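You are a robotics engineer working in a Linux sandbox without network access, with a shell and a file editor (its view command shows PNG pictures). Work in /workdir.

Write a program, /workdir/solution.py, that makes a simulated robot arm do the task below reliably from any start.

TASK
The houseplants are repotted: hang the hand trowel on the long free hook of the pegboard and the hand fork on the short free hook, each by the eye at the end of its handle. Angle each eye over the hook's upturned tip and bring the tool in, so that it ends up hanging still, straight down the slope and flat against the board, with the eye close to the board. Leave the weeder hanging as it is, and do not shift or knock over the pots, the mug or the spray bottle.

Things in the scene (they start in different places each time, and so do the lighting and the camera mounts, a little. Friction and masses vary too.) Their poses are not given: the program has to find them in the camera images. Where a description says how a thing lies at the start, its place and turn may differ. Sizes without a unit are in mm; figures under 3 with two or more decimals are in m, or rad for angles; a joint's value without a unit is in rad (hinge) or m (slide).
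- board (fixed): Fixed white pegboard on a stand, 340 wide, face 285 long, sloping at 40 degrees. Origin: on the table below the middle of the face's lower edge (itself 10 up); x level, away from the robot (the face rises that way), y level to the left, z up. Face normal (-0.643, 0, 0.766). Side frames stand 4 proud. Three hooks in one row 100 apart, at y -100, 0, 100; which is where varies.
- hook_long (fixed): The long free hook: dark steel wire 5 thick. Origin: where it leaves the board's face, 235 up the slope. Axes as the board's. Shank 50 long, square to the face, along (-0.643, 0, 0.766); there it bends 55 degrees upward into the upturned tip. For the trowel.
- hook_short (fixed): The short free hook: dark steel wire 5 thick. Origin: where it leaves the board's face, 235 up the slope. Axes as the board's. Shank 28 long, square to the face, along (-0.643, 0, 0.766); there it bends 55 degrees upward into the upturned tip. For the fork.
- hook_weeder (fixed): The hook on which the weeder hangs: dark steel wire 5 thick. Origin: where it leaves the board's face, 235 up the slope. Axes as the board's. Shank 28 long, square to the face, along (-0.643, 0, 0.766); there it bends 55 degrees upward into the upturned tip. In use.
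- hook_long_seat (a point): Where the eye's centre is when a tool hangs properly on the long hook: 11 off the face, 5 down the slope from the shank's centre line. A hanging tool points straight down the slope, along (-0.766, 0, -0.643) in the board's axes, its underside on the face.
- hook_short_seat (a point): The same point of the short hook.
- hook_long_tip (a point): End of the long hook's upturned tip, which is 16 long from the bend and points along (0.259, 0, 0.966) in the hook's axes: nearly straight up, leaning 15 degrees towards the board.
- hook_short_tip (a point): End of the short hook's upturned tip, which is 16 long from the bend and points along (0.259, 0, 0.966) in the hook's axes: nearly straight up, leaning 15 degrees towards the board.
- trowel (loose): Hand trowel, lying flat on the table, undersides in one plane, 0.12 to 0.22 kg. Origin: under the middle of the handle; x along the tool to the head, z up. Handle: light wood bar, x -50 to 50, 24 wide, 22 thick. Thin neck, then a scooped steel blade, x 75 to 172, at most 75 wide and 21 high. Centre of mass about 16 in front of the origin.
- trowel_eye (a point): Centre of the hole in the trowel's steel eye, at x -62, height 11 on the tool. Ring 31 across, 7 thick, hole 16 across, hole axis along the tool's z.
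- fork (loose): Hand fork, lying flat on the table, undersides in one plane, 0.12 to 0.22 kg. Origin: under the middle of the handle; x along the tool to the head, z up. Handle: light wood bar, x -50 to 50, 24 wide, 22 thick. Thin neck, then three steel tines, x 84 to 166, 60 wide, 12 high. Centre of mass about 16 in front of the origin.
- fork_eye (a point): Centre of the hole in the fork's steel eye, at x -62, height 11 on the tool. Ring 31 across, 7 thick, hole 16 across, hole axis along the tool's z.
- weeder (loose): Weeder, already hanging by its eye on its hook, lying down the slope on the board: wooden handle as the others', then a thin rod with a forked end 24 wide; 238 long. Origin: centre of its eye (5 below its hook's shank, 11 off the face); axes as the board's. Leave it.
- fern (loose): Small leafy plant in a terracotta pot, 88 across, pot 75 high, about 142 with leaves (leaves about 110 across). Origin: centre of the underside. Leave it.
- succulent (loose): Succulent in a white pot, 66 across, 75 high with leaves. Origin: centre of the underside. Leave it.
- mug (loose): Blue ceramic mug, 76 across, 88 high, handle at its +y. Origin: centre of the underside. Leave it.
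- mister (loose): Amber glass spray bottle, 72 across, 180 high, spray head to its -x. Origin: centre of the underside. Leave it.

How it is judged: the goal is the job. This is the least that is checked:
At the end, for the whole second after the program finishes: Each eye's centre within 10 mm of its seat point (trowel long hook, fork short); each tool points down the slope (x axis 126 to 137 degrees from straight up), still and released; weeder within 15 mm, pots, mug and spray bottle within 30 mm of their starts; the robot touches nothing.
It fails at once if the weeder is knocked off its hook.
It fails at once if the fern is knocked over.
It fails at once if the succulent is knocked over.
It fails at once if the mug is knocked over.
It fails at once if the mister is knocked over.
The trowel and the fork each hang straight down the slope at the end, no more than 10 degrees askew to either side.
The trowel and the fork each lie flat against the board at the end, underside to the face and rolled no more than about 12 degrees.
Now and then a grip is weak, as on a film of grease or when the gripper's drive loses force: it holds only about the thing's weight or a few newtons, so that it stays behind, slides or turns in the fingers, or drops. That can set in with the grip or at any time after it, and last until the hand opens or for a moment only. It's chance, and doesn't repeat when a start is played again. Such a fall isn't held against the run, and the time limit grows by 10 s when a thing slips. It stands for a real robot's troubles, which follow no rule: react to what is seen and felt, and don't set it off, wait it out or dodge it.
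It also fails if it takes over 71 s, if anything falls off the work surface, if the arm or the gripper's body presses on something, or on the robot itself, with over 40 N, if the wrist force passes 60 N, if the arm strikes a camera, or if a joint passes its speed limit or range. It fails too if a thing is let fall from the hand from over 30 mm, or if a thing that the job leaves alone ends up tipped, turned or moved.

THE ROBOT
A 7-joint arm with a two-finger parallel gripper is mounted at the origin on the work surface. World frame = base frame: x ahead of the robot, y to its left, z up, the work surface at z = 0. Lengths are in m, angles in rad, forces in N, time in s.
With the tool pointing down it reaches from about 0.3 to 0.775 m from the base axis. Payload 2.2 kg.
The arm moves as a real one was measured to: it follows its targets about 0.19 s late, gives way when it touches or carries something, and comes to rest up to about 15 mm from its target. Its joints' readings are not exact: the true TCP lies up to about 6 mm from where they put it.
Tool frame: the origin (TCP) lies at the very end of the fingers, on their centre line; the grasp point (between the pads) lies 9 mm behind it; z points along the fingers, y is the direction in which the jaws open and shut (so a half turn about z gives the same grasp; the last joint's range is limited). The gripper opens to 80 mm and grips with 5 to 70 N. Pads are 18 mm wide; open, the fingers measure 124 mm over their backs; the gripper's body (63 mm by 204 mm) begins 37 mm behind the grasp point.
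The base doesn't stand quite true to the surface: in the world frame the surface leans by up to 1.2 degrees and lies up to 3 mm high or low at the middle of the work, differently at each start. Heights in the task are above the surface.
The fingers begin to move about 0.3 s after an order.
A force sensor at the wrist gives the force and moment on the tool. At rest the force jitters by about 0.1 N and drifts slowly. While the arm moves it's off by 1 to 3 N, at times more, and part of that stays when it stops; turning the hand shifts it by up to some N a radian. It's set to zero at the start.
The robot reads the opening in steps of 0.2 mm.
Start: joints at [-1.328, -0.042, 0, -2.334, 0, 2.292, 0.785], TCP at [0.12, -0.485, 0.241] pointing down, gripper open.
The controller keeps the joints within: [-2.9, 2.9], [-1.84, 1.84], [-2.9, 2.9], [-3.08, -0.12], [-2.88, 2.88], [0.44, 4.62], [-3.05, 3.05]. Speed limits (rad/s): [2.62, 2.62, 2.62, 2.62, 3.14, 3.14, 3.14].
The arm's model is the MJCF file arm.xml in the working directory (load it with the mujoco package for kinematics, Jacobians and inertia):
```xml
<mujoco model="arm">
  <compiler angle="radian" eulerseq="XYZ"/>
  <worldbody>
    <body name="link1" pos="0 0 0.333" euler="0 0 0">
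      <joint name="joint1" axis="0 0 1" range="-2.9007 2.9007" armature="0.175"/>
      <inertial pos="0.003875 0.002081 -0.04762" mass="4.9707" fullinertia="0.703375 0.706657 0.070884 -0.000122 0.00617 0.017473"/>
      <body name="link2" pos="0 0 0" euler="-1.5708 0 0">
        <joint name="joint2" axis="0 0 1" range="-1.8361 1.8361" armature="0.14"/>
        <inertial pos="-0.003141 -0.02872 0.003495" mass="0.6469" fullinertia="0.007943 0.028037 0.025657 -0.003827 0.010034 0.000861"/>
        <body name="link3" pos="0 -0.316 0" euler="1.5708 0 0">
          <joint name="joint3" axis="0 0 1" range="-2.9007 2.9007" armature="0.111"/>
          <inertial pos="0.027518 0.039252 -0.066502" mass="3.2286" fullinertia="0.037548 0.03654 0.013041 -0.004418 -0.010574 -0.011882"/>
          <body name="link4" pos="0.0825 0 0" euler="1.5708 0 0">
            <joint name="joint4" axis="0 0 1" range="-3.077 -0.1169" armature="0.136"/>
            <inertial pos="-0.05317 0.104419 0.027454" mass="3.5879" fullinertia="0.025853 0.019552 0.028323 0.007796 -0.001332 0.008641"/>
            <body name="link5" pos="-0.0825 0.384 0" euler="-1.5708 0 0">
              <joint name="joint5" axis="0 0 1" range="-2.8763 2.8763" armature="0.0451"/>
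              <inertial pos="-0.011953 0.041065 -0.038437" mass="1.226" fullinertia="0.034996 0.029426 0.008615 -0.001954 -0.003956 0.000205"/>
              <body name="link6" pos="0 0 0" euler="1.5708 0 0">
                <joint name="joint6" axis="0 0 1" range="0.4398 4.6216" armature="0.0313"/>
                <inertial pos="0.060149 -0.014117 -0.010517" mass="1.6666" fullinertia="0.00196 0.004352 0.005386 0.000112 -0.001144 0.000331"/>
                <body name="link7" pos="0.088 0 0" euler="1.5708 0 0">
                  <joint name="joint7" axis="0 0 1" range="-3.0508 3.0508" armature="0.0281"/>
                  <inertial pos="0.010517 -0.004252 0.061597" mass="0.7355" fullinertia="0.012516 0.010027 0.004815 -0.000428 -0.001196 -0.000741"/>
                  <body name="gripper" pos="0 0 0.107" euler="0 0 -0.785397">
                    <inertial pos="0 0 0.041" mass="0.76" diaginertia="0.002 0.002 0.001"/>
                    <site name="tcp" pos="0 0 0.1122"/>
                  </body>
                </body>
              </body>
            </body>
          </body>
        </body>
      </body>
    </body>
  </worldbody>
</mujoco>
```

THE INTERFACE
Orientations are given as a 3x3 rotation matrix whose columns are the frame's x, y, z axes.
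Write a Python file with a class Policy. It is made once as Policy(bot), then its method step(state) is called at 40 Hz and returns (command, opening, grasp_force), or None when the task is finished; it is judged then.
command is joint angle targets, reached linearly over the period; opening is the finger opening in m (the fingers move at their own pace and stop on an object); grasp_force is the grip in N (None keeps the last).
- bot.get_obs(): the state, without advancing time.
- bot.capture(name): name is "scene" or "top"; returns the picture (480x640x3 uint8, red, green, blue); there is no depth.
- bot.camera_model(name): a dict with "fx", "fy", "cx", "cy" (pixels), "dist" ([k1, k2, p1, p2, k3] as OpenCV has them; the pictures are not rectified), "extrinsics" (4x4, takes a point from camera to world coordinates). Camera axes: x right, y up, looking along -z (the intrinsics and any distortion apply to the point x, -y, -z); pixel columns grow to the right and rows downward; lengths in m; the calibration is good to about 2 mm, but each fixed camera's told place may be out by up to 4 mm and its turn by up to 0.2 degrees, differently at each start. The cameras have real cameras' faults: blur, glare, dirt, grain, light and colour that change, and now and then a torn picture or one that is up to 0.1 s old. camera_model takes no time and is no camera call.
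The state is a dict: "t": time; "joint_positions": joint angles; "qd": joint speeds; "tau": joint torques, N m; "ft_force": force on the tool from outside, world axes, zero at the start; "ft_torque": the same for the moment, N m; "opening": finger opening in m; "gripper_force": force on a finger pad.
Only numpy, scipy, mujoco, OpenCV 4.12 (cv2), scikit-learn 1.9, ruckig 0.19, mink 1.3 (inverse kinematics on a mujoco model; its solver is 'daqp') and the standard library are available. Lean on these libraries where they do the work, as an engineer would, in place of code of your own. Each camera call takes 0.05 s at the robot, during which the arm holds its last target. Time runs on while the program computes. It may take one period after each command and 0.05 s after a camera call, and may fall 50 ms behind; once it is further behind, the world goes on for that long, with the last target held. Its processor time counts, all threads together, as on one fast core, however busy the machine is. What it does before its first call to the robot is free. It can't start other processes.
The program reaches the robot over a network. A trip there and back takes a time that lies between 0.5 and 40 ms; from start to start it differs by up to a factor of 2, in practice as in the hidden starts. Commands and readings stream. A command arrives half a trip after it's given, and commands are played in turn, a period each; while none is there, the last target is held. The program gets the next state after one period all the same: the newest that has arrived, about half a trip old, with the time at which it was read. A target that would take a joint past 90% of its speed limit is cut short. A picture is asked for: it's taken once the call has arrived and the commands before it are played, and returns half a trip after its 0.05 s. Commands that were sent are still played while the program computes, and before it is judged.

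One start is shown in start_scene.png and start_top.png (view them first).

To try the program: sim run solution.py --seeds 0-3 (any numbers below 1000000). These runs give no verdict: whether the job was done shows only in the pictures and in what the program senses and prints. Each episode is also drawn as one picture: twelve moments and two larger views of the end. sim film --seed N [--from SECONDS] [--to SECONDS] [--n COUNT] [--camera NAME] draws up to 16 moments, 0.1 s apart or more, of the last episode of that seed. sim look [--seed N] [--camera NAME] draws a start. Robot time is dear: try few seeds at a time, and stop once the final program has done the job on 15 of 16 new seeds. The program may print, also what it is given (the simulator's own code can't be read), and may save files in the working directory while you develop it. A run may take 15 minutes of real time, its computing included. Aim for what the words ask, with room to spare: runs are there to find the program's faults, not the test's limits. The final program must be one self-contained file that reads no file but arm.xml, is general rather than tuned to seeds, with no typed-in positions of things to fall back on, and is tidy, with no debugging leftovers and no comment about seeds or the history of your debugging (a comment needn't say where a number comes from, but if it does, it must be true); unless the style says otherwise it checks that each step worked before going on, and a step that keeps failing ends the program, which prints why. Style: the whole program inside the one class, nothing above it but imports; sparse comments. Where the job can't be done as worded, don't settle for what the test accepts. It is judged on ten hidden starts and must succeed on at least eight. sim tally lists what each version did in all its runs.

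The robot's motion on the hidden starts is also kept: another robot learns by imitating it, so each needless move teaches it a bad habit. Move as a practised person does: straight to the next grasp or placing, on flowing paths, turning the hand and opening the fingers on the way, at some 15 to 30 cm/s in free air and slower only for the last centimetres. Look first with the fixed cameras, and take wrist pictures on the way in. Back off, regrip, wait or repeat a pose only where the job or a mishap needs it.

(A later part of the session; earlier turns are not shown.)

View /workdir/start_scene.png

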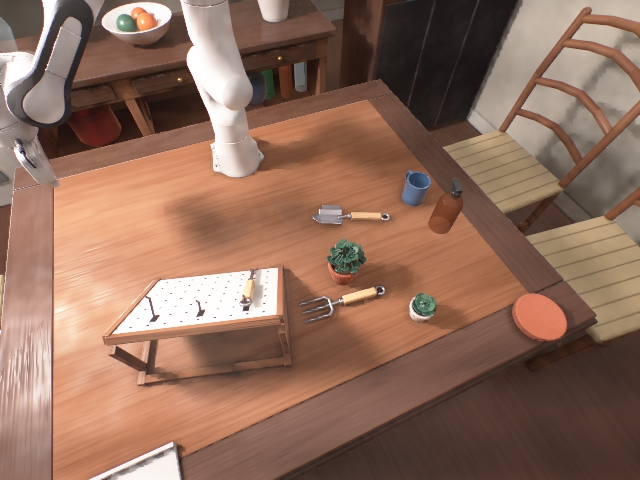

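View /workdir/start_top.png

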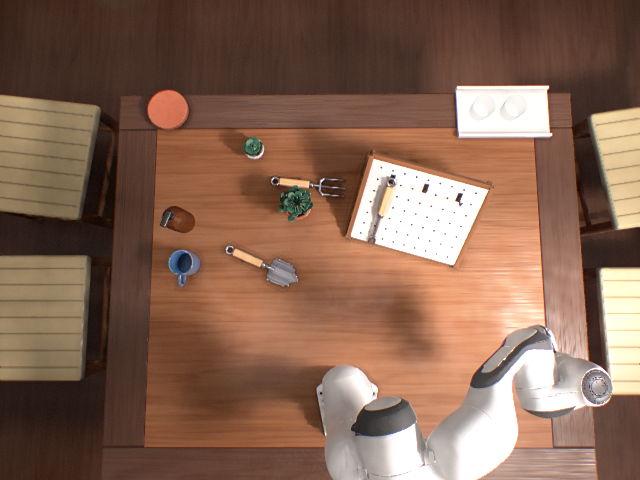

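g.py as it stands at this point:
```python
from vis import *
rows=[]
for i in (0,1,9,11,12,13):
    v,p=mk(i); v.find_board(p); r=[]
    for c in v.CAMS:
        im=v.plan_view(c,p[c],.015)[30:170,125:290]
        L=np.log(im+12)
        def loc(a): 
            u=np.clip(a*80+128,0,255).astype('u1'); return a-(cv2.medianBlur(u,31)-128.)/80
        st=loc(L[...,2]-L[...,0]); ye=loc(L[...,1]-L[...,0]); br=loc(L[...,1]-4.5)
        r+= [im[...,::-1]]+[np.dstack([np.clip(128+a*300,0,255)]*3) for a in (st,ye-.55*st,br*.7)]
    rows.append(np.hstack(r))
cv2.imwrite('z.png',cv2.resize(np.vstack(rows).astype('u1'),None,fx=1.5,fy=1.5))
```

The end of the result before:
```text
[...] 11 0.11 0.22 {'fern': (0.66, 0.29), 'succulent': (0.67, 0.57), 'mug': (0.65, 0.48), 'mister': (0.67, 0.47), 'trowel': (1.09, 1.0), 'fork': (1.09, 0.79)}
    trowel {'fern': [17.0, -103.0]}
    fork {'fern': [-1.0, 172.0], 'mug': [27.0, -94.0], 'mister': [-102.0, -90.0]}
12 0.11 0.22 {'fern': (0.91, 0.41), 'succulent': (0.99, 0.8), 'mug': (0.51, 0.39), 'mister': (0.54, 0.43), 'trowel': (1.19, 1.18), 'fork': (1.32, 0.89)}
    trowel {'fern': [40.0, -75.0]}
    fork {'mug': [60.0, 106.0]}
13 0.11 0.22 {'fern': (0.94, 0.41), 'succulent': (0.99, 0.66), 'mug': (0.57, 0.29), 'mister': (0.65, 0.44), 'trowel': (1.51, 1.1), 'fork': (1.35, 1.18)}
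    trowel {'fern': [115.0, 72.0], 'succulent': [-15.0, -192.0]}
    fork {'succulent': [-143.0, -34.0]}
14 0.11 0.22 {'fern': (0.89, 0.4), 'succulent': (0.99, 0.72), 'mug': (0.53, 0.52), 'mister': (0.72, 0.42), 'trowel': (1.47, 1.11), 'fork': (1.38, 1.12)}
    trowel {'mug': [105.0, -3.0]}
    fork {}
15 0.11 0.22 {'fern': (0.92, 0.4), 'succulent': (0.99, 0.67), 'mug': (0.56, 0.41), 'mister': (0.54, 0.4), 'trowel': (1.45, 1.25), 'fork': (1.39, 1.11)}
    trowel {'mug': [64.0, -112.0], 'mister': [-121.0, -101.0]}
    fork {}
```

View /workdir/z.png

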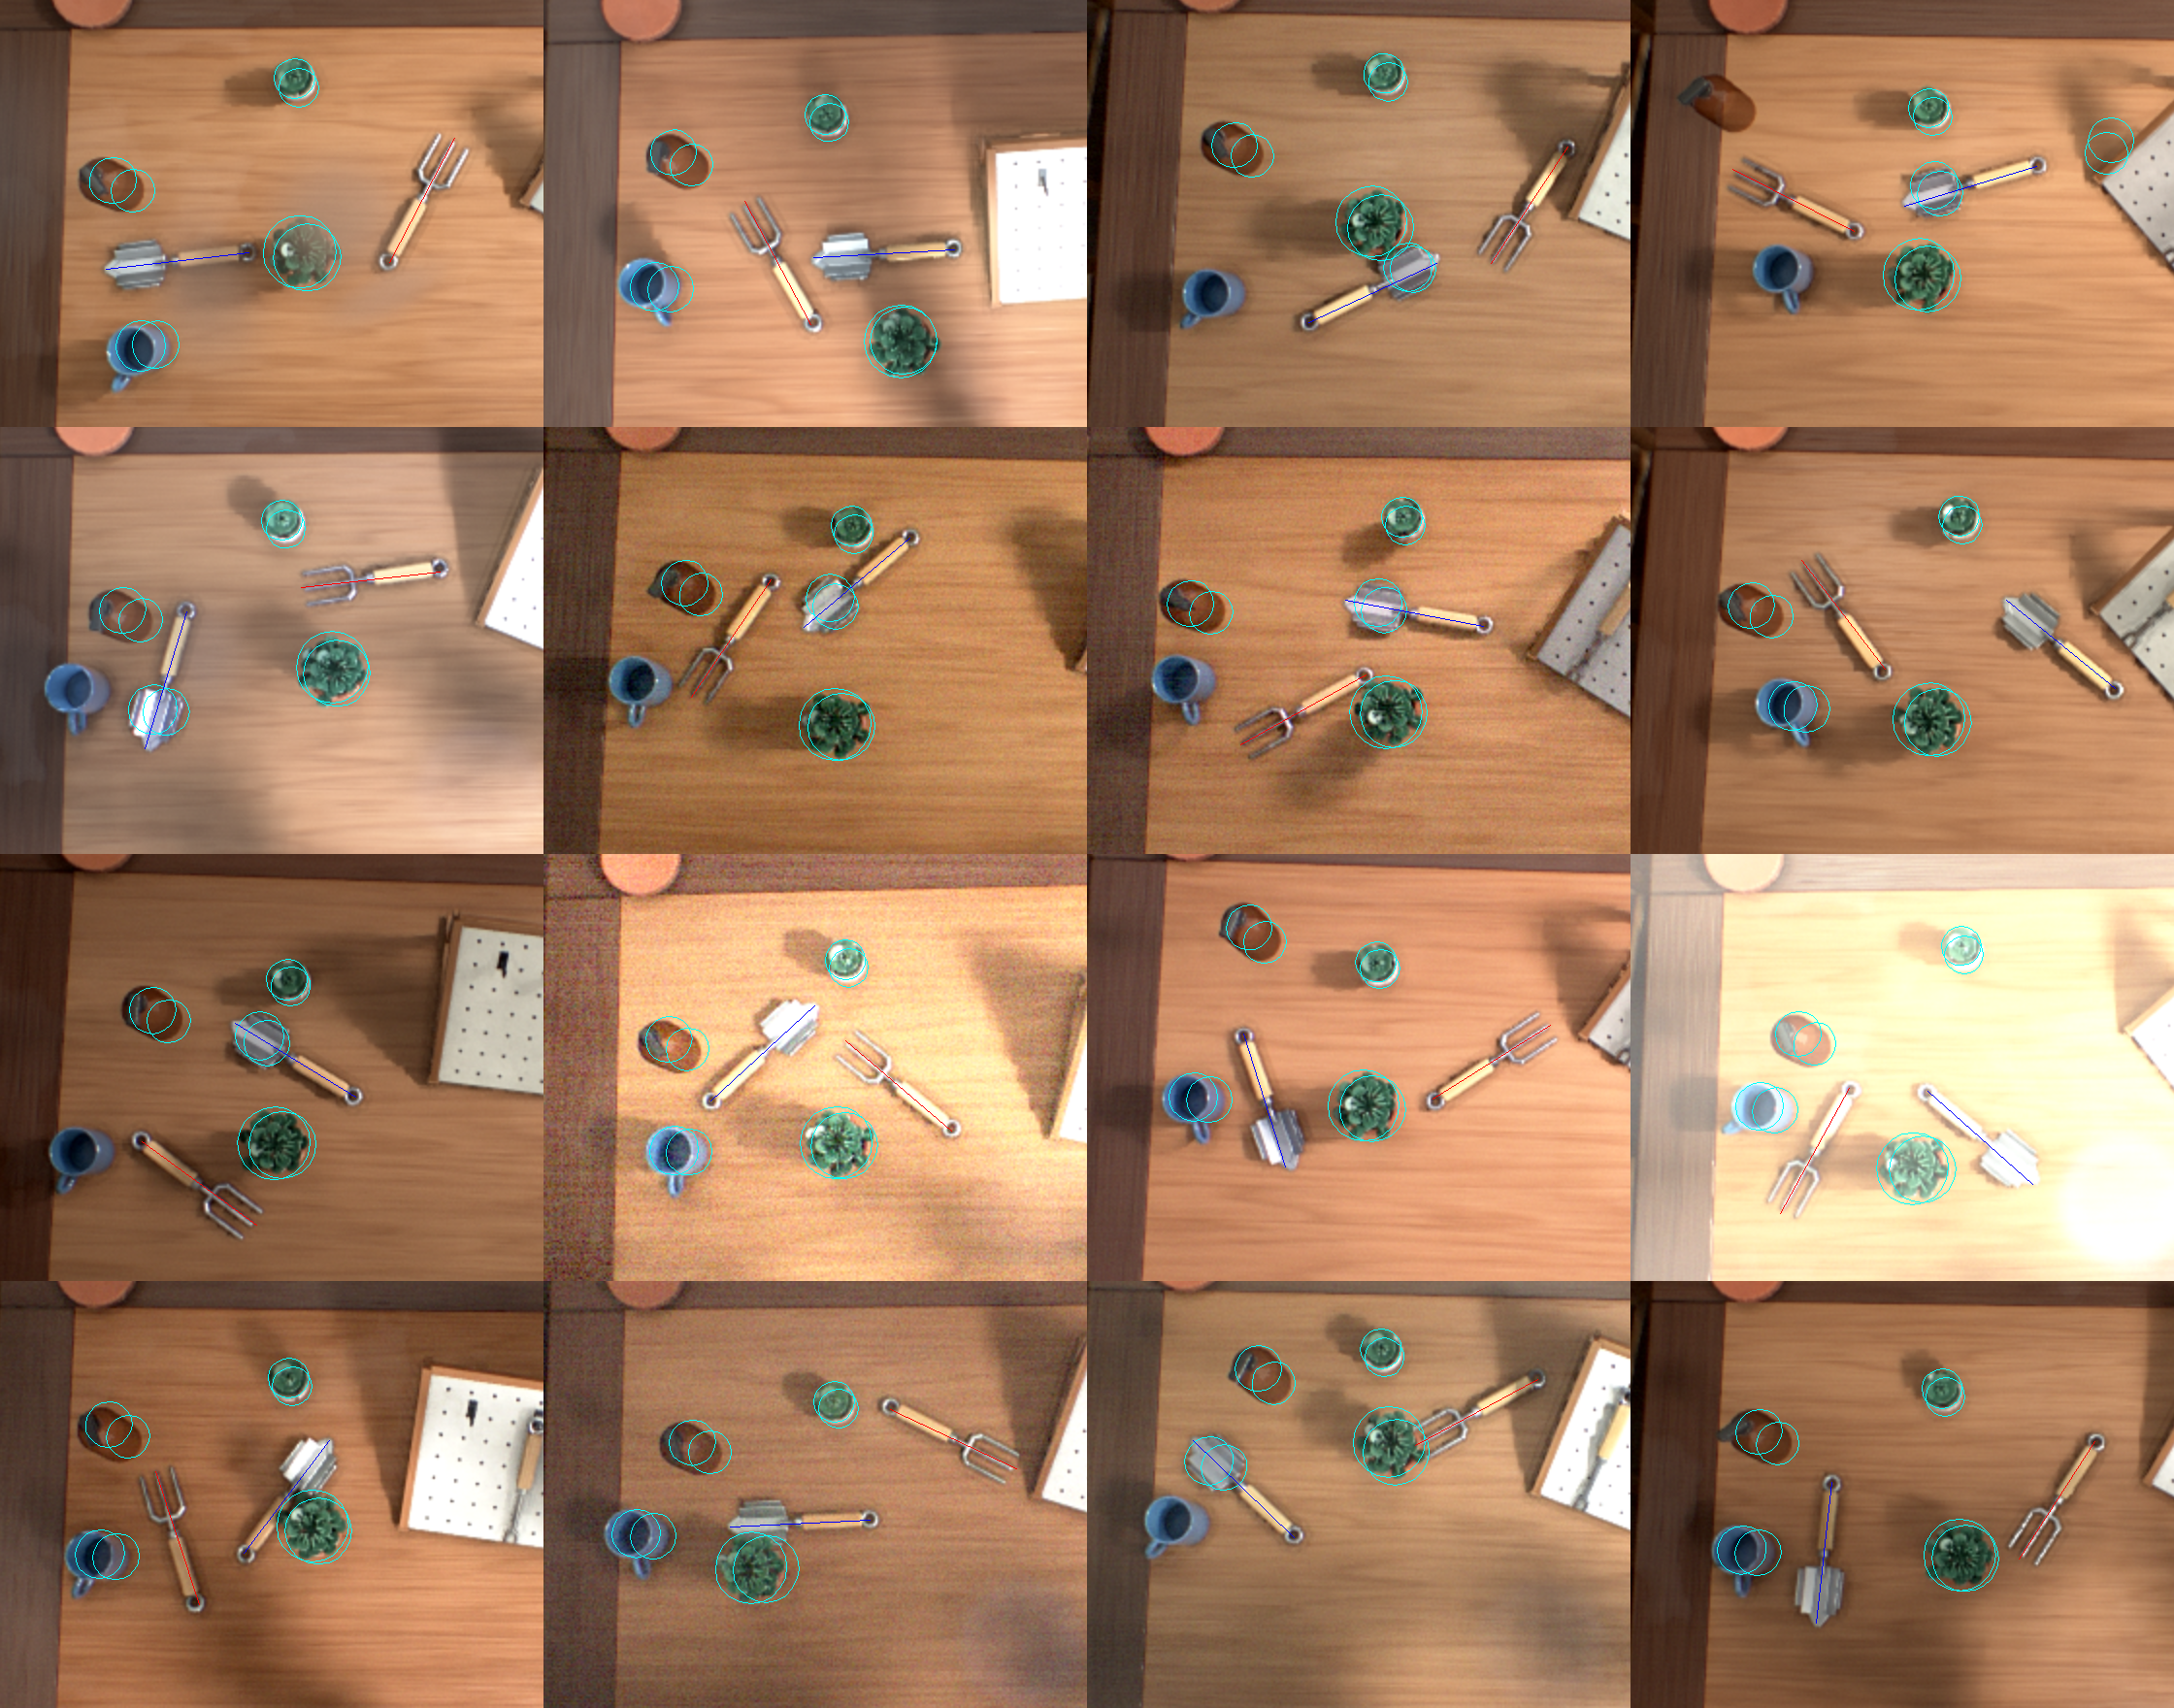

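```bash
cd /workdir; cat > ident.py <<'E'
import numpy as np, mujoco, pickle
from scipy.spatial.transform import Rotation as R
class Policy:
    def __init__(s,bot):
        s.m=mujoco.MjModel.from_xml_path('arm.xml'); s.d=mujoco.MjData(s.m); s.bot=bot
        s.q=bot.get_obs()['joint_positions'].copy(); s.log=[]; s.g=s.run(); s.o=.08
    def fk(s,q):
        s.d.qpos[:]=q; mujoco.mj_kinematics(s.m,s.d); mujoco.mj_comPos(s.m,s.d)
        return s.d.site_xpos[0].copy(),s.d.site_xmat[0].reshape(3,3).copy()
    def ik(s,p,Rm):
        q=s.q.copy()
        for _ in range(60):
            a,b=s.fk(q); J=np.zeros((6,7)); mujoco.mj_jacSite(s.m,s.d,J[:3],J[3:],0)
            J[:,2]=0
            q+=.4*np.linalg.pinv(J)@np.r_[p-a,R.from_matrix(Rm@b.T).as_rotvec()]
        return q
    def go(s,p,T,hold=1,pitch=0):
        q0=s.q.copy(); q1=s.ik(np.array(p),R.from_euler('y',-pitch).as_matrix()@np.diag([1,-1,-1.])); n=int(T*40)
        for i in range(n+int(hold*40)):
            u=min(1,(i+1)/n); s.q=q0+(q1-q0)*(10*u**3-15*u**4+6*u**5); yield
    def run(s):
        yield from s.go([.33,0,.25],2.5)
        yield from s.go([.33,0,.04],1.2)
        yield from s.go([.33,0,-.025],2.5,.5)
        s.o=.03
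        yield from s.go([.33,0,.3],1.5,0)
        yield from s.go([.55,-.15,.33],1.5,1,.4)
        for d in([.005,0,0],[.01,0,0],[.01,.005,0],[.01,.01,0],[.01,.01,-.005],[.01,.01,-.01]):
            yield from s.go(np.add([.55,-.15,.33],d),.2,.5,.4)
        yield from s.go([.51,-.19,.35],2,.5,.4)
    def step(s,st):
        try: next(s.g)
        except StopIteration:
            pickle.dump(s.log,open('ident.pkl','wb')); return None
        s.log.append((st,s.q.copy(),s.fk(s.q)[0],s.fk(st['joint_positions'])[0])); return s.q,s.o,20
E
sim run ident.py --seeds 0; python -c "import matplotlib; print('mpl')"
```

```text
seed 0: ran (20.72 s)
  peaks (forces smoothed over 0.04 s; joint_speed as a share of its limit): {'wrist_N': 30.22, 'joint_speed': 0.53}
seed 0 drawn, picture: /workdir/pics/film_17_0.png
1 run
Traceback (most recent call last):
  File "<string>", line 1, in <module>
    import matplotlib; print('mpl')
    ^^^^^^^^^^^^^^^^^
ModuleNotFoundError: No module named 'matplotlib'
```

```bash
cd /workdir; cat > plot.py <<'E'
import cv2,numpy as np
def plot(t,panels,fn='z.png',W=1800,H=230,marks=()):
    out=[];cols=[(0,0,220),(0,150,0),(220,0,0),(0,0,0),(200,0,200),(0,150,200),(150,150,0)]
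    for name,Y,*lim in panels:
        Y=np.array(Y).reshape(len(t),-1); im=np.full((H,W,3),255,'u1'); lo,hi=lim or (Y.min(),Y.max()+1e-9)
        X=lambda a:(np.array(a)-t[0])/(t[-1]-t[0])*(W-60)+55; f=lambda y:H-10-(np.clip(y,lo,hi)-lo)/(hi-lo)*(H-20)
        for y in np.linspace(lo,hi,5): cv2.line(im,(55,int(f(y))),(W,int(f(y))),(215,)*3); cv2.putText(im,'%.3g'%y,(0,int(f(y))+4),0,.4,(0,0,0))
        for s in range(int(t[0])+1,int(t[-1])+1): cv2.line(im,(int(X(s)),0),(int(X(s)),H),(225,)*3); cv2.putText(im,str(s),(int(X(s)),H-2),0,.35,(0,0,0))
        for k in range(Y.shape[1]): cv2.polylines(im,[np.c_[X(t),f(Y[:,k])].astype('i4')],False,cols[k%7])
        cv2.putText(im,name,(70,18),0,.6,(0,0,0)); out.append(im)
    cv2.imwrite(fn,np.vstack(out))
E
cat > g.py <<'E'
import pickle,numpy as np
from plot import plot
L=pickle.load(open('ident.pkl','rb'))
t=np.array([l[0]['t'] for l in L]); qc=np.array([l[1] for l in L]); q=np.array([l[0]['joint_positions'] for l in L]); pc=np.array([l[2] for l in L]); p=np.array([l[3] for l in L])
sh=lambda a,k:np.r_[np.repeat(a[:1],k,0),a[:-k]]
plot(t,[('p',np.c_[pc,p]),('p err lag8 mm',(p-sh(pc,8))*1e3,-20,20),('q err lag8 mrad',(q-sh(qc,8))*1e3,-40,40),('qd',[l[0]['qd'] for l in L],-.3,.3),('F',[l[0]['ft_force'] for l in L],-5,15),('M',[l[0]['ft_torque'] for l in L],-.5,.5),('open',[l[0]['opening'] for l in L])])
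print(np.diff(t).std(),p[:,2].min())
E
python g.py
```

View /workdir/z.png

View /workdir/pics/film_17_0.png

```text
0.00029795238779076525 0.0025606637841356222
```

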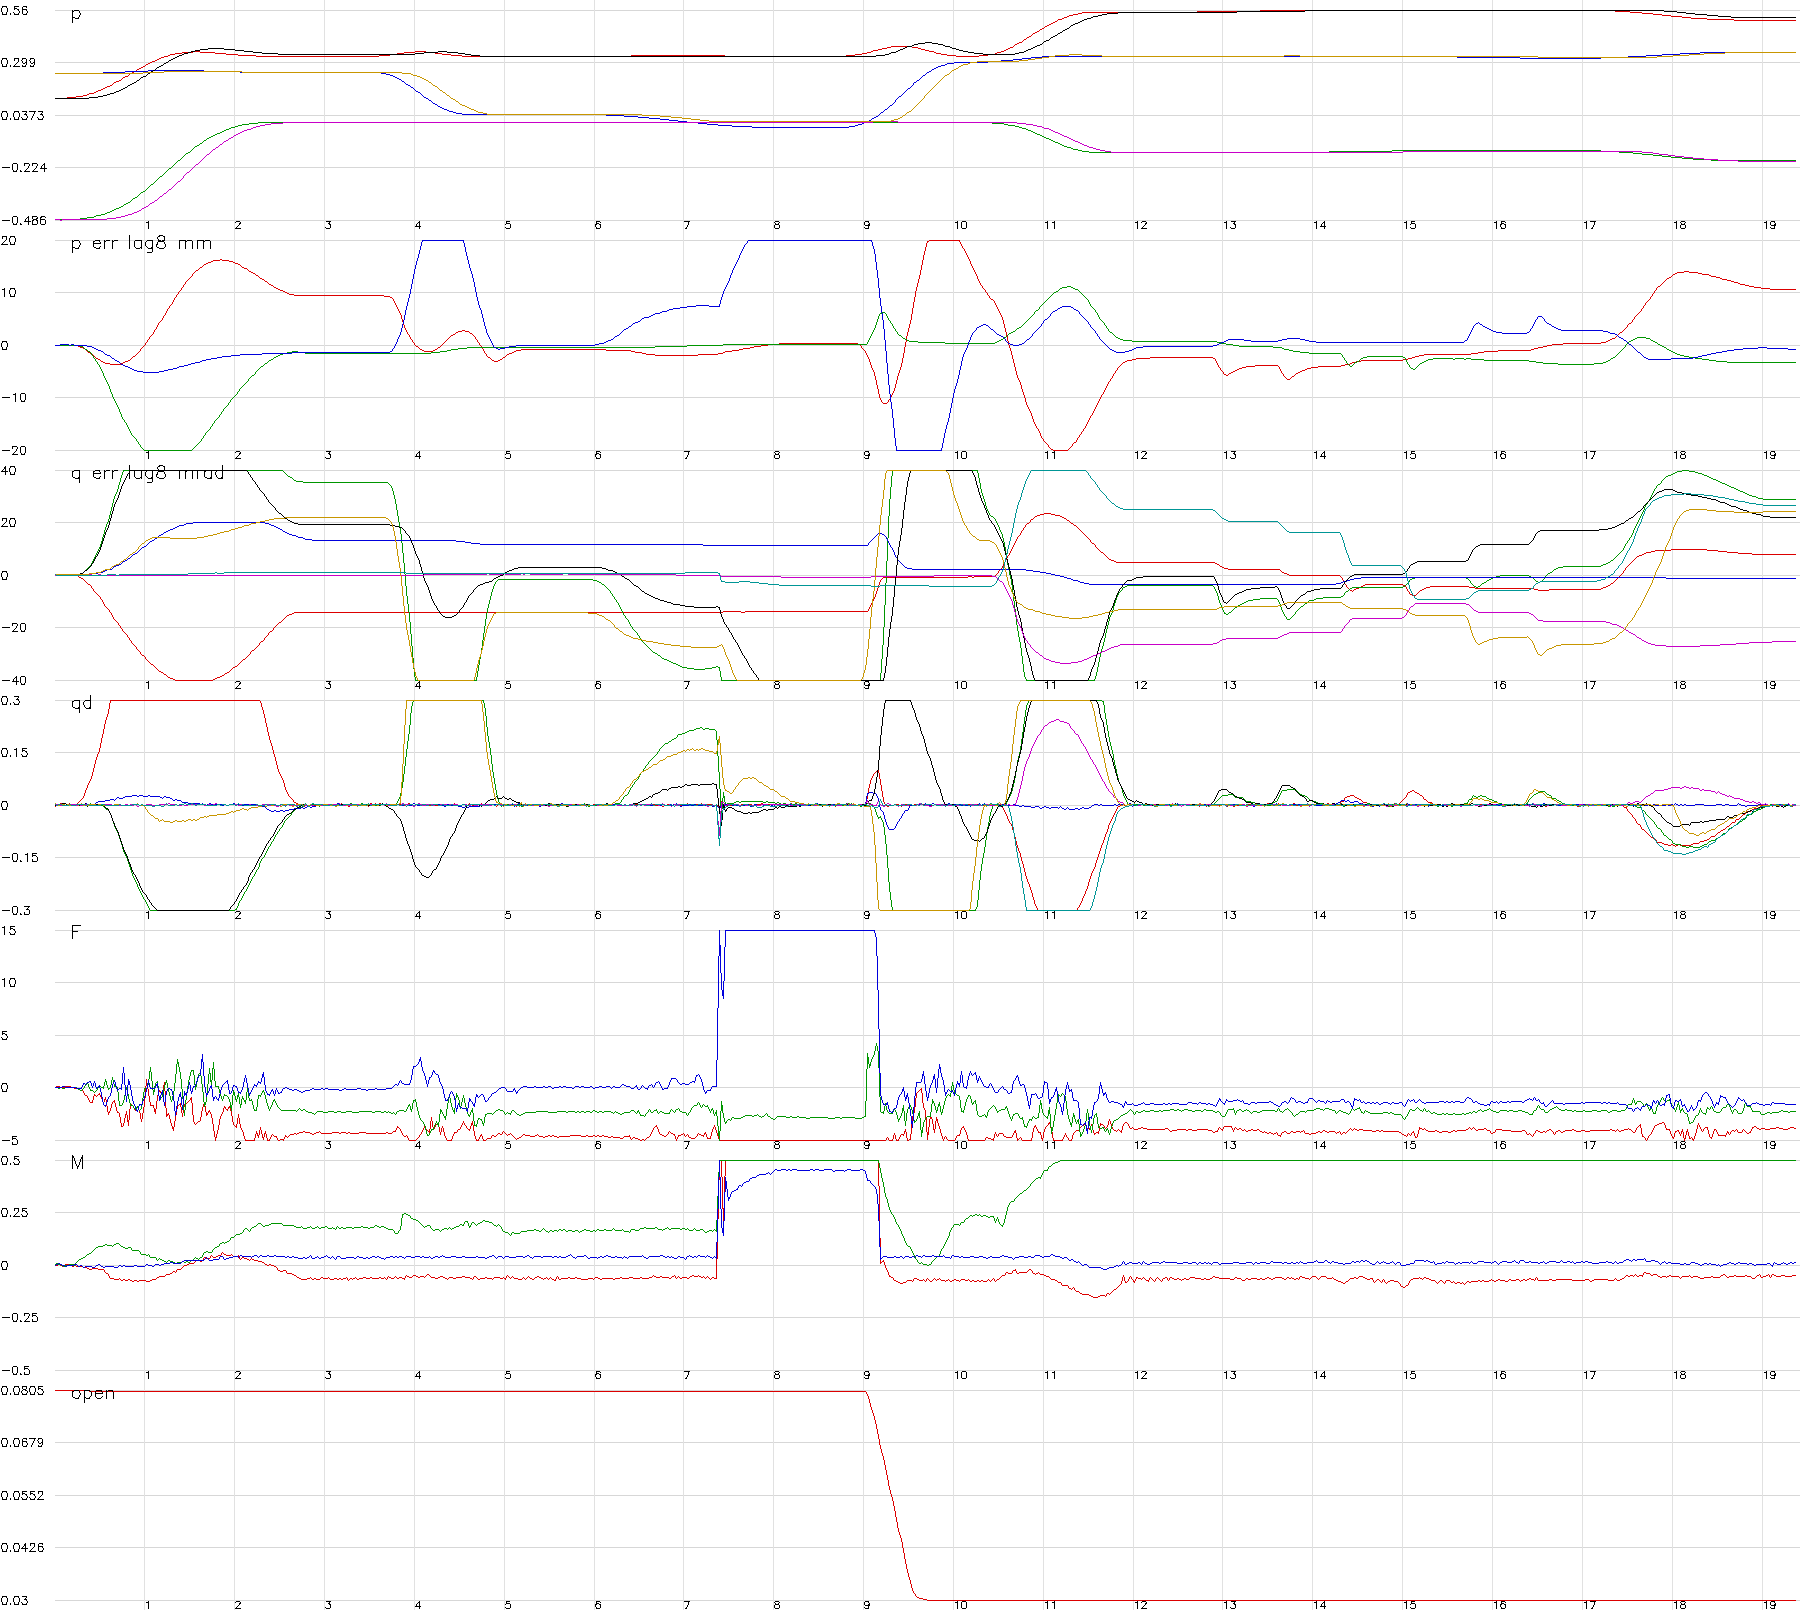

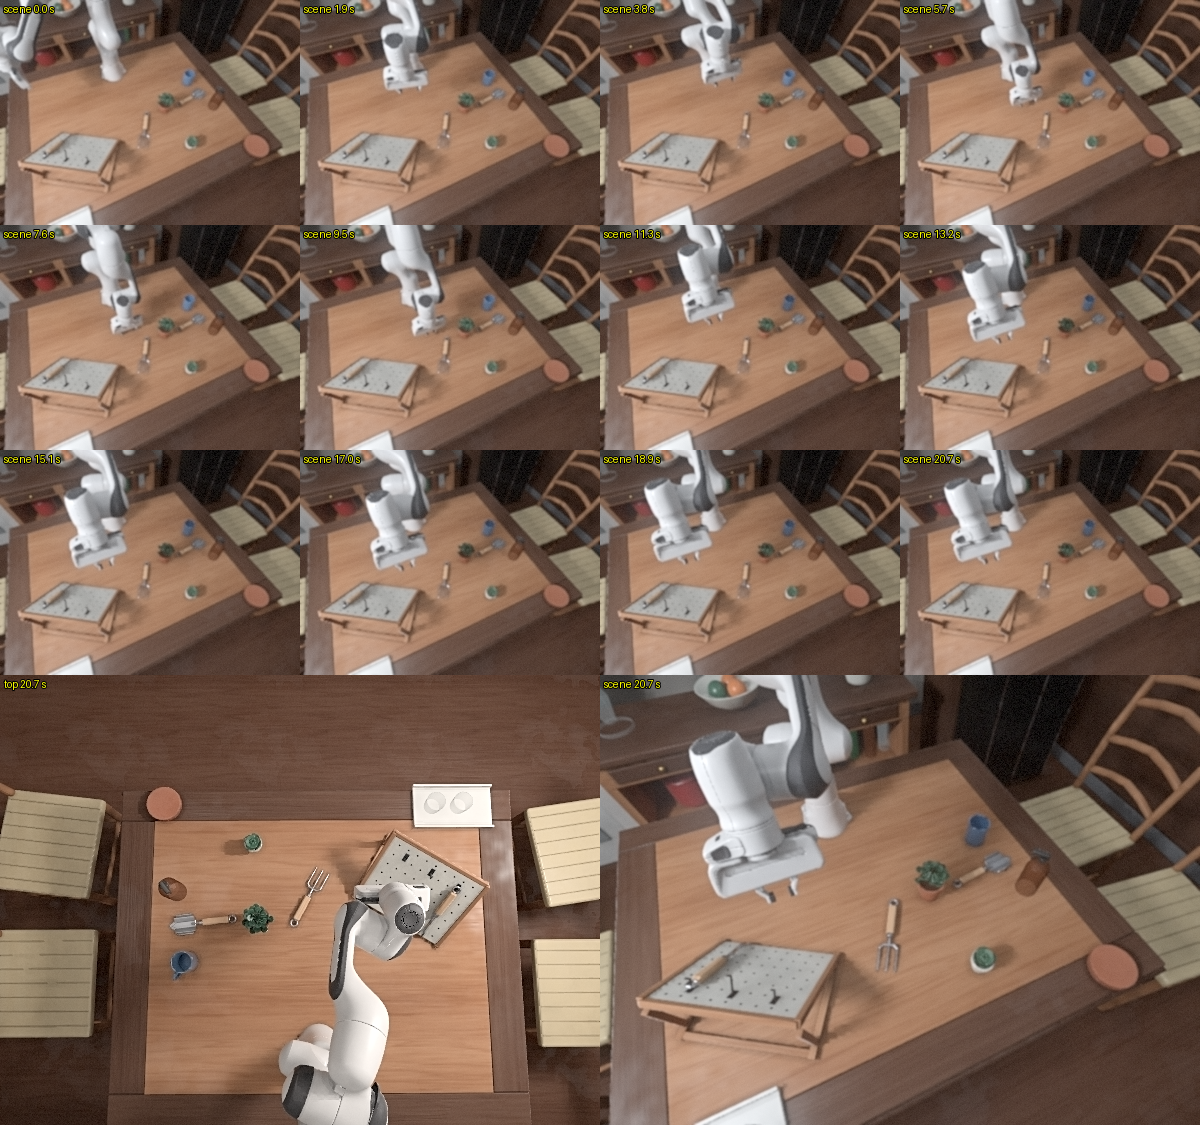

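```bash
cd /workdir; cat > g.py <<'E'
import pickle,numpy as np,mujoco
from plot import plot
np.set_printoptions(precision=2,suppress=True,linewidth=200)
L=pickle.load(open('ident.pkl','rb'))
m=mujoco.MjModel.from_xml_path('arm.xml');d=mujoco.MjData(m)
t=np.array([l[0]['t'] for l in L]); qc=np.array([l[1] for l in L]); q,qd,tau=(np.array([l[0][k] for l in L]) for k in('joint_positions','qd','tau'))
qdd=np.gradient(qd,.025,axis=0)
G=[];J=[];ID=[]
for a,b,c in zip(q,qd,qdd):
    d.qpos[:]=a;d.qvel[:]=b;mujoco.mj_forward(m,d);G.append(d.qfrc_bias.copy());j=np.zeros((6,7));mujoco.mj_jacSite(m,d,j[:3],j[3:],0);J.append(j);M=np.zeros(7);mujoco.mj_mulM(m,d,M,c);ID.append(M)
G=np.array(G);J=np.array(J);ID=np.array(ID);u=tau-G
plot(t,[('tau-g %d'%k,np.c_[u[:,k]-ID[:,k],qd[:,k].clip(-.1,.1)*5],-3,3) for k in range(7)])
for lag in np.arange(1,7,.5):
  for back in(0,.1122):
    e=np.array([np.interp(np.arange(len(t))-lag,np.arange(len(t)),qc[:,k]) for k in range(7)]).T-q
    Jv=[]
    for a in q:
        d.qpos[:]=a;mujoco.mj_kinematics(m,d);mujoco.mj_comPos(m,d);j=np.zeros((6,7));mujoco.mj_jac(m,d,j[:3],j[3:],d.site_xpos[0]-back*d.site_xmat[0].reshape(3,3)[:,2],8);Jv.append(j)
    Jv=np.array(Jv);cols=[]
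    for x in(e,-qd):
        for k in range(7): c=np.zeros_like(x);c[:,k]=x[:,k];cols.append(c)
        for s in(slice(0,3),slice(3,6)): cols.append(np.einsum('nij,nik,nk->nj',Jv[:,s],Jv[:,s],x))
    for k in range(7): c=np.zeros_like(x);c[:,k]=1;cols.append(c)
    A=np.stack([c.ravel() for c in cols],1);w=np.linalg.lstsq(A,u.ravel(),rcond=None)[0]
    print(lag,back,'%.3f'%(A@w-u.ravel()).std(),w)
E
python g.py
```

View /workdir/z.png

```text
1.0 0 0.363 [ 39.35  34.15  33.8   14.51  33.79  13.3    9.38 124.    11.56   8.6    9.09  -2.49   3.58   5.93   1.75   1.8   16.75   2.35  -0.27   0.37  -0.35  -0.33  -0.    -0.09  -0.02]
1.0 0.1122 0.363 [ 32.79  31.74  41.04  17.05  31.19  14.31   8.98 146.01  13.29   7.44   8.91   2.49   3.71   5.63   1.77   1.73  19.81   2.75  -0.19   0.38  -0.28  -0.31   0.04  -0.12  -0.03]
1.5 0 0.325 [ 42.95  35.41  33.7   15.01  34.41  14.52   9.92 141.2   11.47   8.88   9.16  -2.33   3.78   5.71   1.87   1.83  18.34   2.2   -0.29   0.35  -0.36  -0.31  -0.01  -0.09  -0.02]
1.5 0.1122 0.324 [ 35.28  32.5   41.63  17.77  31.6   15.82   9.45 168.65  13.63   7.59   8.93   3.01   3.92   5.42   1.91   1.75  22.11   2.65  -0.2    0.37  -0.28  -0.29   0.03  -0.12  -0.03]
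2.0 0 0.284 [ 46.62  36.53  33.58  15.52  34.99  15.78  10.47 161.    11.29   9.09   9.18  -2.24   4.     5.46   1.97   1.86  19.97   2.04  -0.31   0.33  -0.37  -0.28  -0.01  -0.08  -0.02]
2.0 0.1122 0.280 [ 37.66  32.96  42.33  18.53  31.96  17.47   9.9  195.91  13.99   7.66   8.89   3.49   4.17   5.18   2.04   1.76  24.67   2.54  -0.21   0.35  -0.28  -0.25   0.03  -0.11  -0.03]
2.5 0 0.246 [ 49.73  37.5   33.48  16.04  35.5   16.9   10.97 181.26  11.07   9.1    9.13  -2.12   4.21   5.16   2.01   1.85  21.17   1.87  -0.33   0.31  -0.37  -0.25  -0.01  -0.07  -0.02]
2.5 0.1122 0.237 [ 39.46  33.18  43.07  19.3   32.22  19.04  10.3  225.07  14.33   7.57   8.78   4.     4.39   4.89   2.12   1.74  26.86   2.42  -0.22   0.33  -0.28  -0.22   0.03  -0.11  -0.03]
3.0 0 0.208 [ 52.51  38.28  33.43  16.6   35.97  17.95  11.44 203.27  10.77   8.98   9.03  -2.08   4.44   4.82   2.02   1.83  22.14   1.7   -0.34   0.29  -0.38  -0.22  -0.02  -0.06  -0.02]
3.0 0.1122 0.190 [ 40.84  33.03  43.98  20.15  32.43  20.65  10.66 258.72  14.68   7.37   8.61   4.43   4.65   4.58   2.16   1.71  29.01   2.3   -0.22   0.31  -0.27  -0.18   0.03  -0.1   -0.03]
3.5 0 0.180 [ 54.4   38.91  33.46  17.19  36.37  18.73  11.83 224.03  10.45   8.65   8.87  -2.     4.64   4.44   1.95   1.77  22.36   1.54  -0.36   0.27  -0.38  -0.19  -0.02  -0.05  -0.02]
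3.5 0.1122 0.148 [ 41.43  32.67  44.95  21.01  32.56  22.02  10.95 292.42  15.01   6.99   8.39   4.86   4.88   4.24   2.13   1.64  30.34   2.17  -0.22   0.28  -0.26  -0.14   0.02  -0.1   -0.03]
4.0 0 0.164 [ 55.57  39.36  33.64  17.87  36.73  19.32  12.17 244.53  10.1    8.17   8.66  -2.     4.84   4.04   1.83   1.7   22.02   1.39  -0.37   0.24  -0.39  -0.15  -0.02  -0.03  -0.02]
4.0 0.1122 0.112 [ 41.33  31.98  46.14  21.98  32.64  23.26  11.18 328.65  15.35   6.51   8.14   5.18   5.13   3.88   2.05   1.56  31.14   2.03  -0.22   0.26  -0.26  -0.09   0.02  -0.09  -0.03]
4.5 0 0.168 [ 55.78  39.71  33.94  18.58  37.04  19.61  12.42 261.6    9.78   7.52   8.4   -1.91   4.99   3.6    1.65   1.6   20.74   1.25  -0.37   0.22  -0.39  -0.12  -0.03  -0.02  -0.02]
4.5 0.1122 0.098 [ 40.5   31.23  47.35  22.95  32.68  24.16  11.34 361.44  15.65   5.92   7.86   5.51   5.31   3.5    1.88   1.46  30.65   1.87  -0.21   0.24  -0.25  -0.05   0.02  -0.07  -0.03]
5.0 0 0.190 [ 55.15  39.92  34.5   19.41  37.32  19.67  12.6  275.95   9.47   6.78   8.11  -1.86   5.11   3.14   1.44   1.48  18.73   1.13  -0.37   0.2   -0.39  -0.1   -0.03  -0.01  -0.02]
5.0 0.1122 0.116 [ 38.97  30.31  48.8   24.04  32.71  24.82  11.43 392.86  15.91   5.28   7.57   5.72   5.48   3.11   1.66   1.34  29.17   1.72  -0.2    0.21  -0.24  -0.01   0.02  -0.06  -0.03]
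5.5 0 0.222 [ 53.92  40.06  35.13  20.24  37.56  19.53  12.7  285.64   9.21   5.98   7.77  -1.68   5.16   2.66   1.18   1.35  15.92   1.02  -0.36   0.19  -0.38  -0.08  -0.03   0.01  -0.02]
5.5 0.1122 0.153 [ 37.1   29.52  50.16  25.09  32.73  25.14  11.47 417.2   16.1    4.62   7.28   6.02   5.56   2.7    1.38   1.21  26.27   1.55  -0.19   0.19  -0.23   0.02   0.02  -0.05  -0.03]
6.0 0 0.263 [ 52.03  40.1   36.02  21.17  37.78  19.23  12.72 291.06   9.     5.16   7.4   -1.51   5.17   2.17   0.91   1.2   12.49   0.93  -0.35   0.18  -0.38  -0.06  -0.03   0.02  -0.03]
6.0 0.1122 0.201 [ 34.79  28.75  51.7   26.23  32.78  25.22  11.45 436.18  16.21   3.97   7.     6.22   5.58   2.3    1.07   1.07  22.3    1.39  -0.17   0.18  -0.22   0.05   0.02  -0.04  -0.04]
6.5 0 0.302 [ 50.12  40.05  36.86  22.04  37.97  18.89  12.7  292.74   8.8    4.38   6.98  -1.17   5.1    1.66   0.64   1.04   8.7    0.84  -0.34   0.17  -0.37  -0.05  -0.04   0.02  -0.03]
6.5 0.1122 0.247 [ 32.7   28.19  52.96  27.23  32.86  25.1   11.42 447.2   16.19   3.39   6.7    6.59   5.5    1.88   0.74   0.92  17.35   1.21  -0.16   0.17  -0.21   0.07   0.02  -0.03  -0.04]
```

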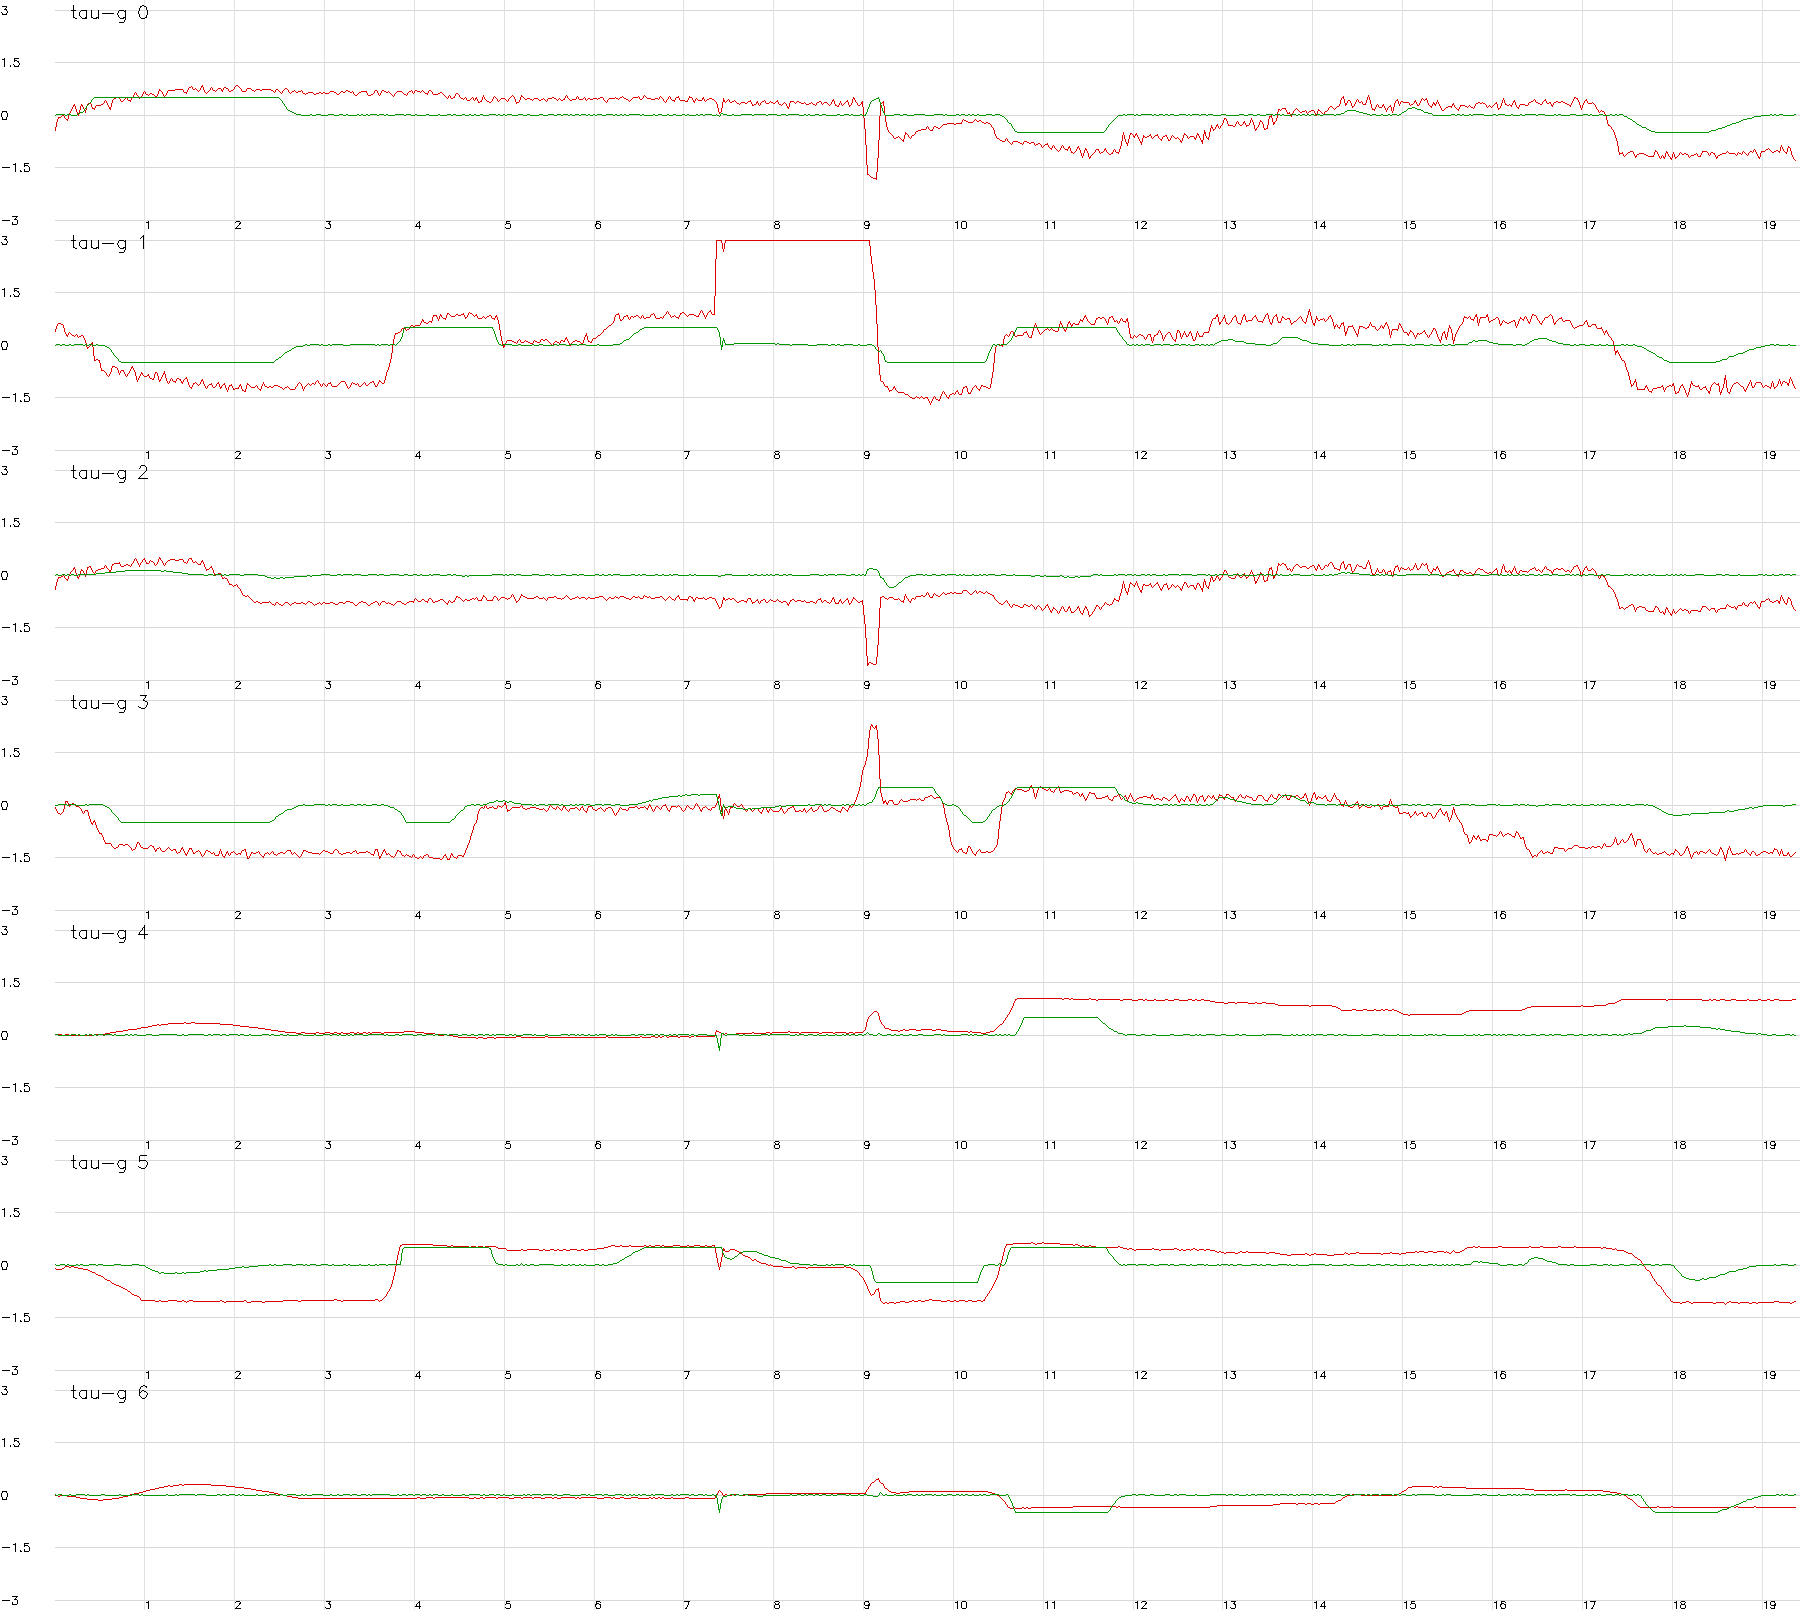

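```bash
cd /workdir; cat > twin.py <<'E'
import numpy as np,mujoco,pickle
class Arm:
    def __init__(s,q,rng=None,delay=4.):
        s.m=mujoco.MjModel.from_xml_path('arm.xml');s.d=mujoco.MjData(s.m);s.m.opt.timestep=.0025;s.m.opt.gravity[:]=0
        s.m.dof_frictionloss[:]=np.array([.7,.95,.6,.8,1,.8,.35])*(rng.uniform(.7,1.3,7) if rng else 1)
        s.m.dof_solimp[:,:2]=.9999;s.m.dof_solref[:,0]=.005
        s.bias=np.array([-.1,-.25,-.2,-.5,0,-.27,0])*(rng.uniform(-1,1,7) if rng else 1)
        s.d.qpos[:]=q;s.h=[np.array(q)]*12;s.delay=delay;s.F=np.zeros(3)
    def step(s,qc):
        s.h=s.h[1:]+[np.array(qc)];J=np.zeros((6,7))
        for i in range(10):
            x=10+(i+1)/10-(s.delay-1);k=int(x);t=s.h[k]+(x-k)*(s.h[min(k+1,11)]-s.h[k])
            mujoco.mj_step1(s.m,s.d);mujoco.mj_jacBody(s.m,s.d,J[:3],J[3:],8)
            K=np.diag([40,30,50,25,35,25,10])+J.T@np.diag([400]*3+[15]*3)@J;D=np.diag([5.3,7.5,5.7,5.4,3.1,1.7,1.35])+J.T@np.diag([29]*3+[1.7]*3)@J
            s.d.qfrc_applied[:]=K@(t-s.d.qpos)-D@s.d.qvel-s.bias+s.d.qfrc_bias+J[:3].T@s.F
            mujoco.mj_step2(s.m,s.d)
        return s.d.qpos.copy()
if __name__=="__main__":
    L=pickle.load(open('ident.pkl','rb'));qc=np.array([l[1] for l in L]);q=np.array([l[0]['joint_positions'] for l in L])
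    for dl in(3.5,4,4.5,5,5.5):
        a=Arm(q[0],delay=dl);o=np.array([a.step(c) for c in qc]);e=(o[:-1]-q[1:]);e=np.r_[e[:280],e[420:]];print(dl,(e.std(0)*1e3).round(1))
E
python twin.py
cat > g.py <<'E'
from twin import *
from scipy.ndimage import convolve1d
from scipy.spatial.transform import Rotation as R
import ident,itertools
P=ident.Policy.__new__(ident.Policy);P.m=mujoco.MjModel.from_xml_path('arm.xml');P.d=mujoco.MjData(P.m);P.q=np.array([0,0,0,-2.3,0,2.3,.8])
def Q(p,pit,yaw=0): P.q=P.ik(np.array(p),R.from_euler('yz',[-pit,yaw]).as_matrix()@np.diag([1,-1,-1.]));return P.q
W=[(Q([.45,.3,.2],0,1),0),(Q([.45,.3,.03],0,1),.7),(Q([.45,.3,.0],0,1),.8),(P.q,.8),(Q([.45,.3,.2],0,1),.8),(Q([.55,-.2,.28],.26,-.5),1.8),(Q([.55,-.2,.25],.26,-.5),.4),(P.q,.8),(Q([.553,-.204,.235],.26,-.5),.5),(Q([.55,-.203,.21],.26,-.5),.7),(Q([.575,-.215,.13],.7,-.5),1.3),(P.q,.5)]
T=np.cumsum([w[1] for w in W]);t=np.arange(-.3,T[-1],.025);ref=np.array([np.interp(t,T,[w[0][k] for w in W]) for k in range(7)]).T
w=np.hanning(17);ref=convolve1d(ref,w/w.sum(),axis=0,mode='nearest');v=np.gradient(ref,.025,axis=0);acc=np.gradient(v,.025,axis=0)
pr=np.array([P.fk(q)[0]+P.fk(q)[1][:,0]*.078 for q in ref])
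def run(kp,ki,lam,eps,fs,seed,lag=5):
    rng=np.random.default_rng(seed);a=Arm(ref[0],rng,rng.uniform(4,5.3));I=np.zeros(7);q=ref[0];out=[];J=np.zeros((6,7));M=np.zeros(7);fr=np.zeros(7)
    for i in range(len(t)):
        a.F[2]=-(t[i]>2.4)*rng.uniform(-.5,.5)*0
        P.fk(ref[i]);mujoco.mj_jacBody(P.m,P.d,J[:3],J[3:],8);mujoco.mj_crb(P.m,P.d);mujoco.mj_mulM(P.m,P.d,M,acc[i])
        K=np.diag([40,30,50,25,35,25,10])+J.T@np.diag([400]*3+[15]*3)@J;D=np.diag([5.3,7.5,5.7,5.4,3.1,1.7,1.35])+J.T@np.diag([29]*3+[1.7]*3)@J
        e=ref[max(i-lag,0)]-q;I+=ki*.025*e*(1/(1+(np.abs(v[i]).max()/.4)**2))
        fr=np.array([.7,.95,.6,.8,1,.8,.35])*fs*np.tanh((v[i]+lam*e)/eps)
        out.append(P.fk(q)[0]+P.fk(q)[1][:,0]*.078-pr[max(i-lag,0)])
        q=a.step(ref[i]+np.linalg.solve(K,D@v[i]+M+fr)+kp*e+I)
    return np.array(out)*1e3
if __name__=="__main__":
  for kp,ki,lam,eps,fs in itertools.product((.3,.7),(1.5,3),(0,2,5),(.02,),(.8,1)):
    E=np.array([np.linalg.norm(run(kp,ki,lam,eps,fs,s),axis=1) for s in range(4)])
    print(kp,ki,lam,eps,fs,[E[:,(t>a)&(t<b)].max(1).mean().round(1) for a,b in((0,1),(1.2,2.3),(2.5,5),(5.9,6.2),(6.6,7.5),(7.5,9))])
E
OMP_NUM_THREADS=1 python g.py | sed 's/np.float64//g'; cp g.py tune.py
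```

```text
3.5 [11.2  8.9  1.5  6.8  2.1 10.   3.8]
4 [8.1 5.7 1.5 5.2 1.5 7.  2.8]
4.5 [5.1 2.9 1.5 3.8 1.  4.1 2. ]
5 [2.4 2.4 1.5 3.  0.4 1.6 1.8]
5.5 [2.5 4.9 1.6 3.1 0.3 2.4 2.4]
Traceback (most recent call last):
  File "/workdir/g.py", line 24, in <module>
    E=np.array([np.linalg.norm(run(kp,ki,lam,eps,fs,s),axis=1) for s in range(4)])
                               ~~~^^^^^^^^^^^^^^^^^^^^
  File "/workdir/g.py", line 14, in run
    a.F[2]=-(t[i]>2.4)*rng.uniform(-.5,.5)*0
           ^^^^^^^^^^^
TypeError: The numpy boolean negative, the `-` operator, is not supported, use the `~` operator or the logical_not function instead.
```

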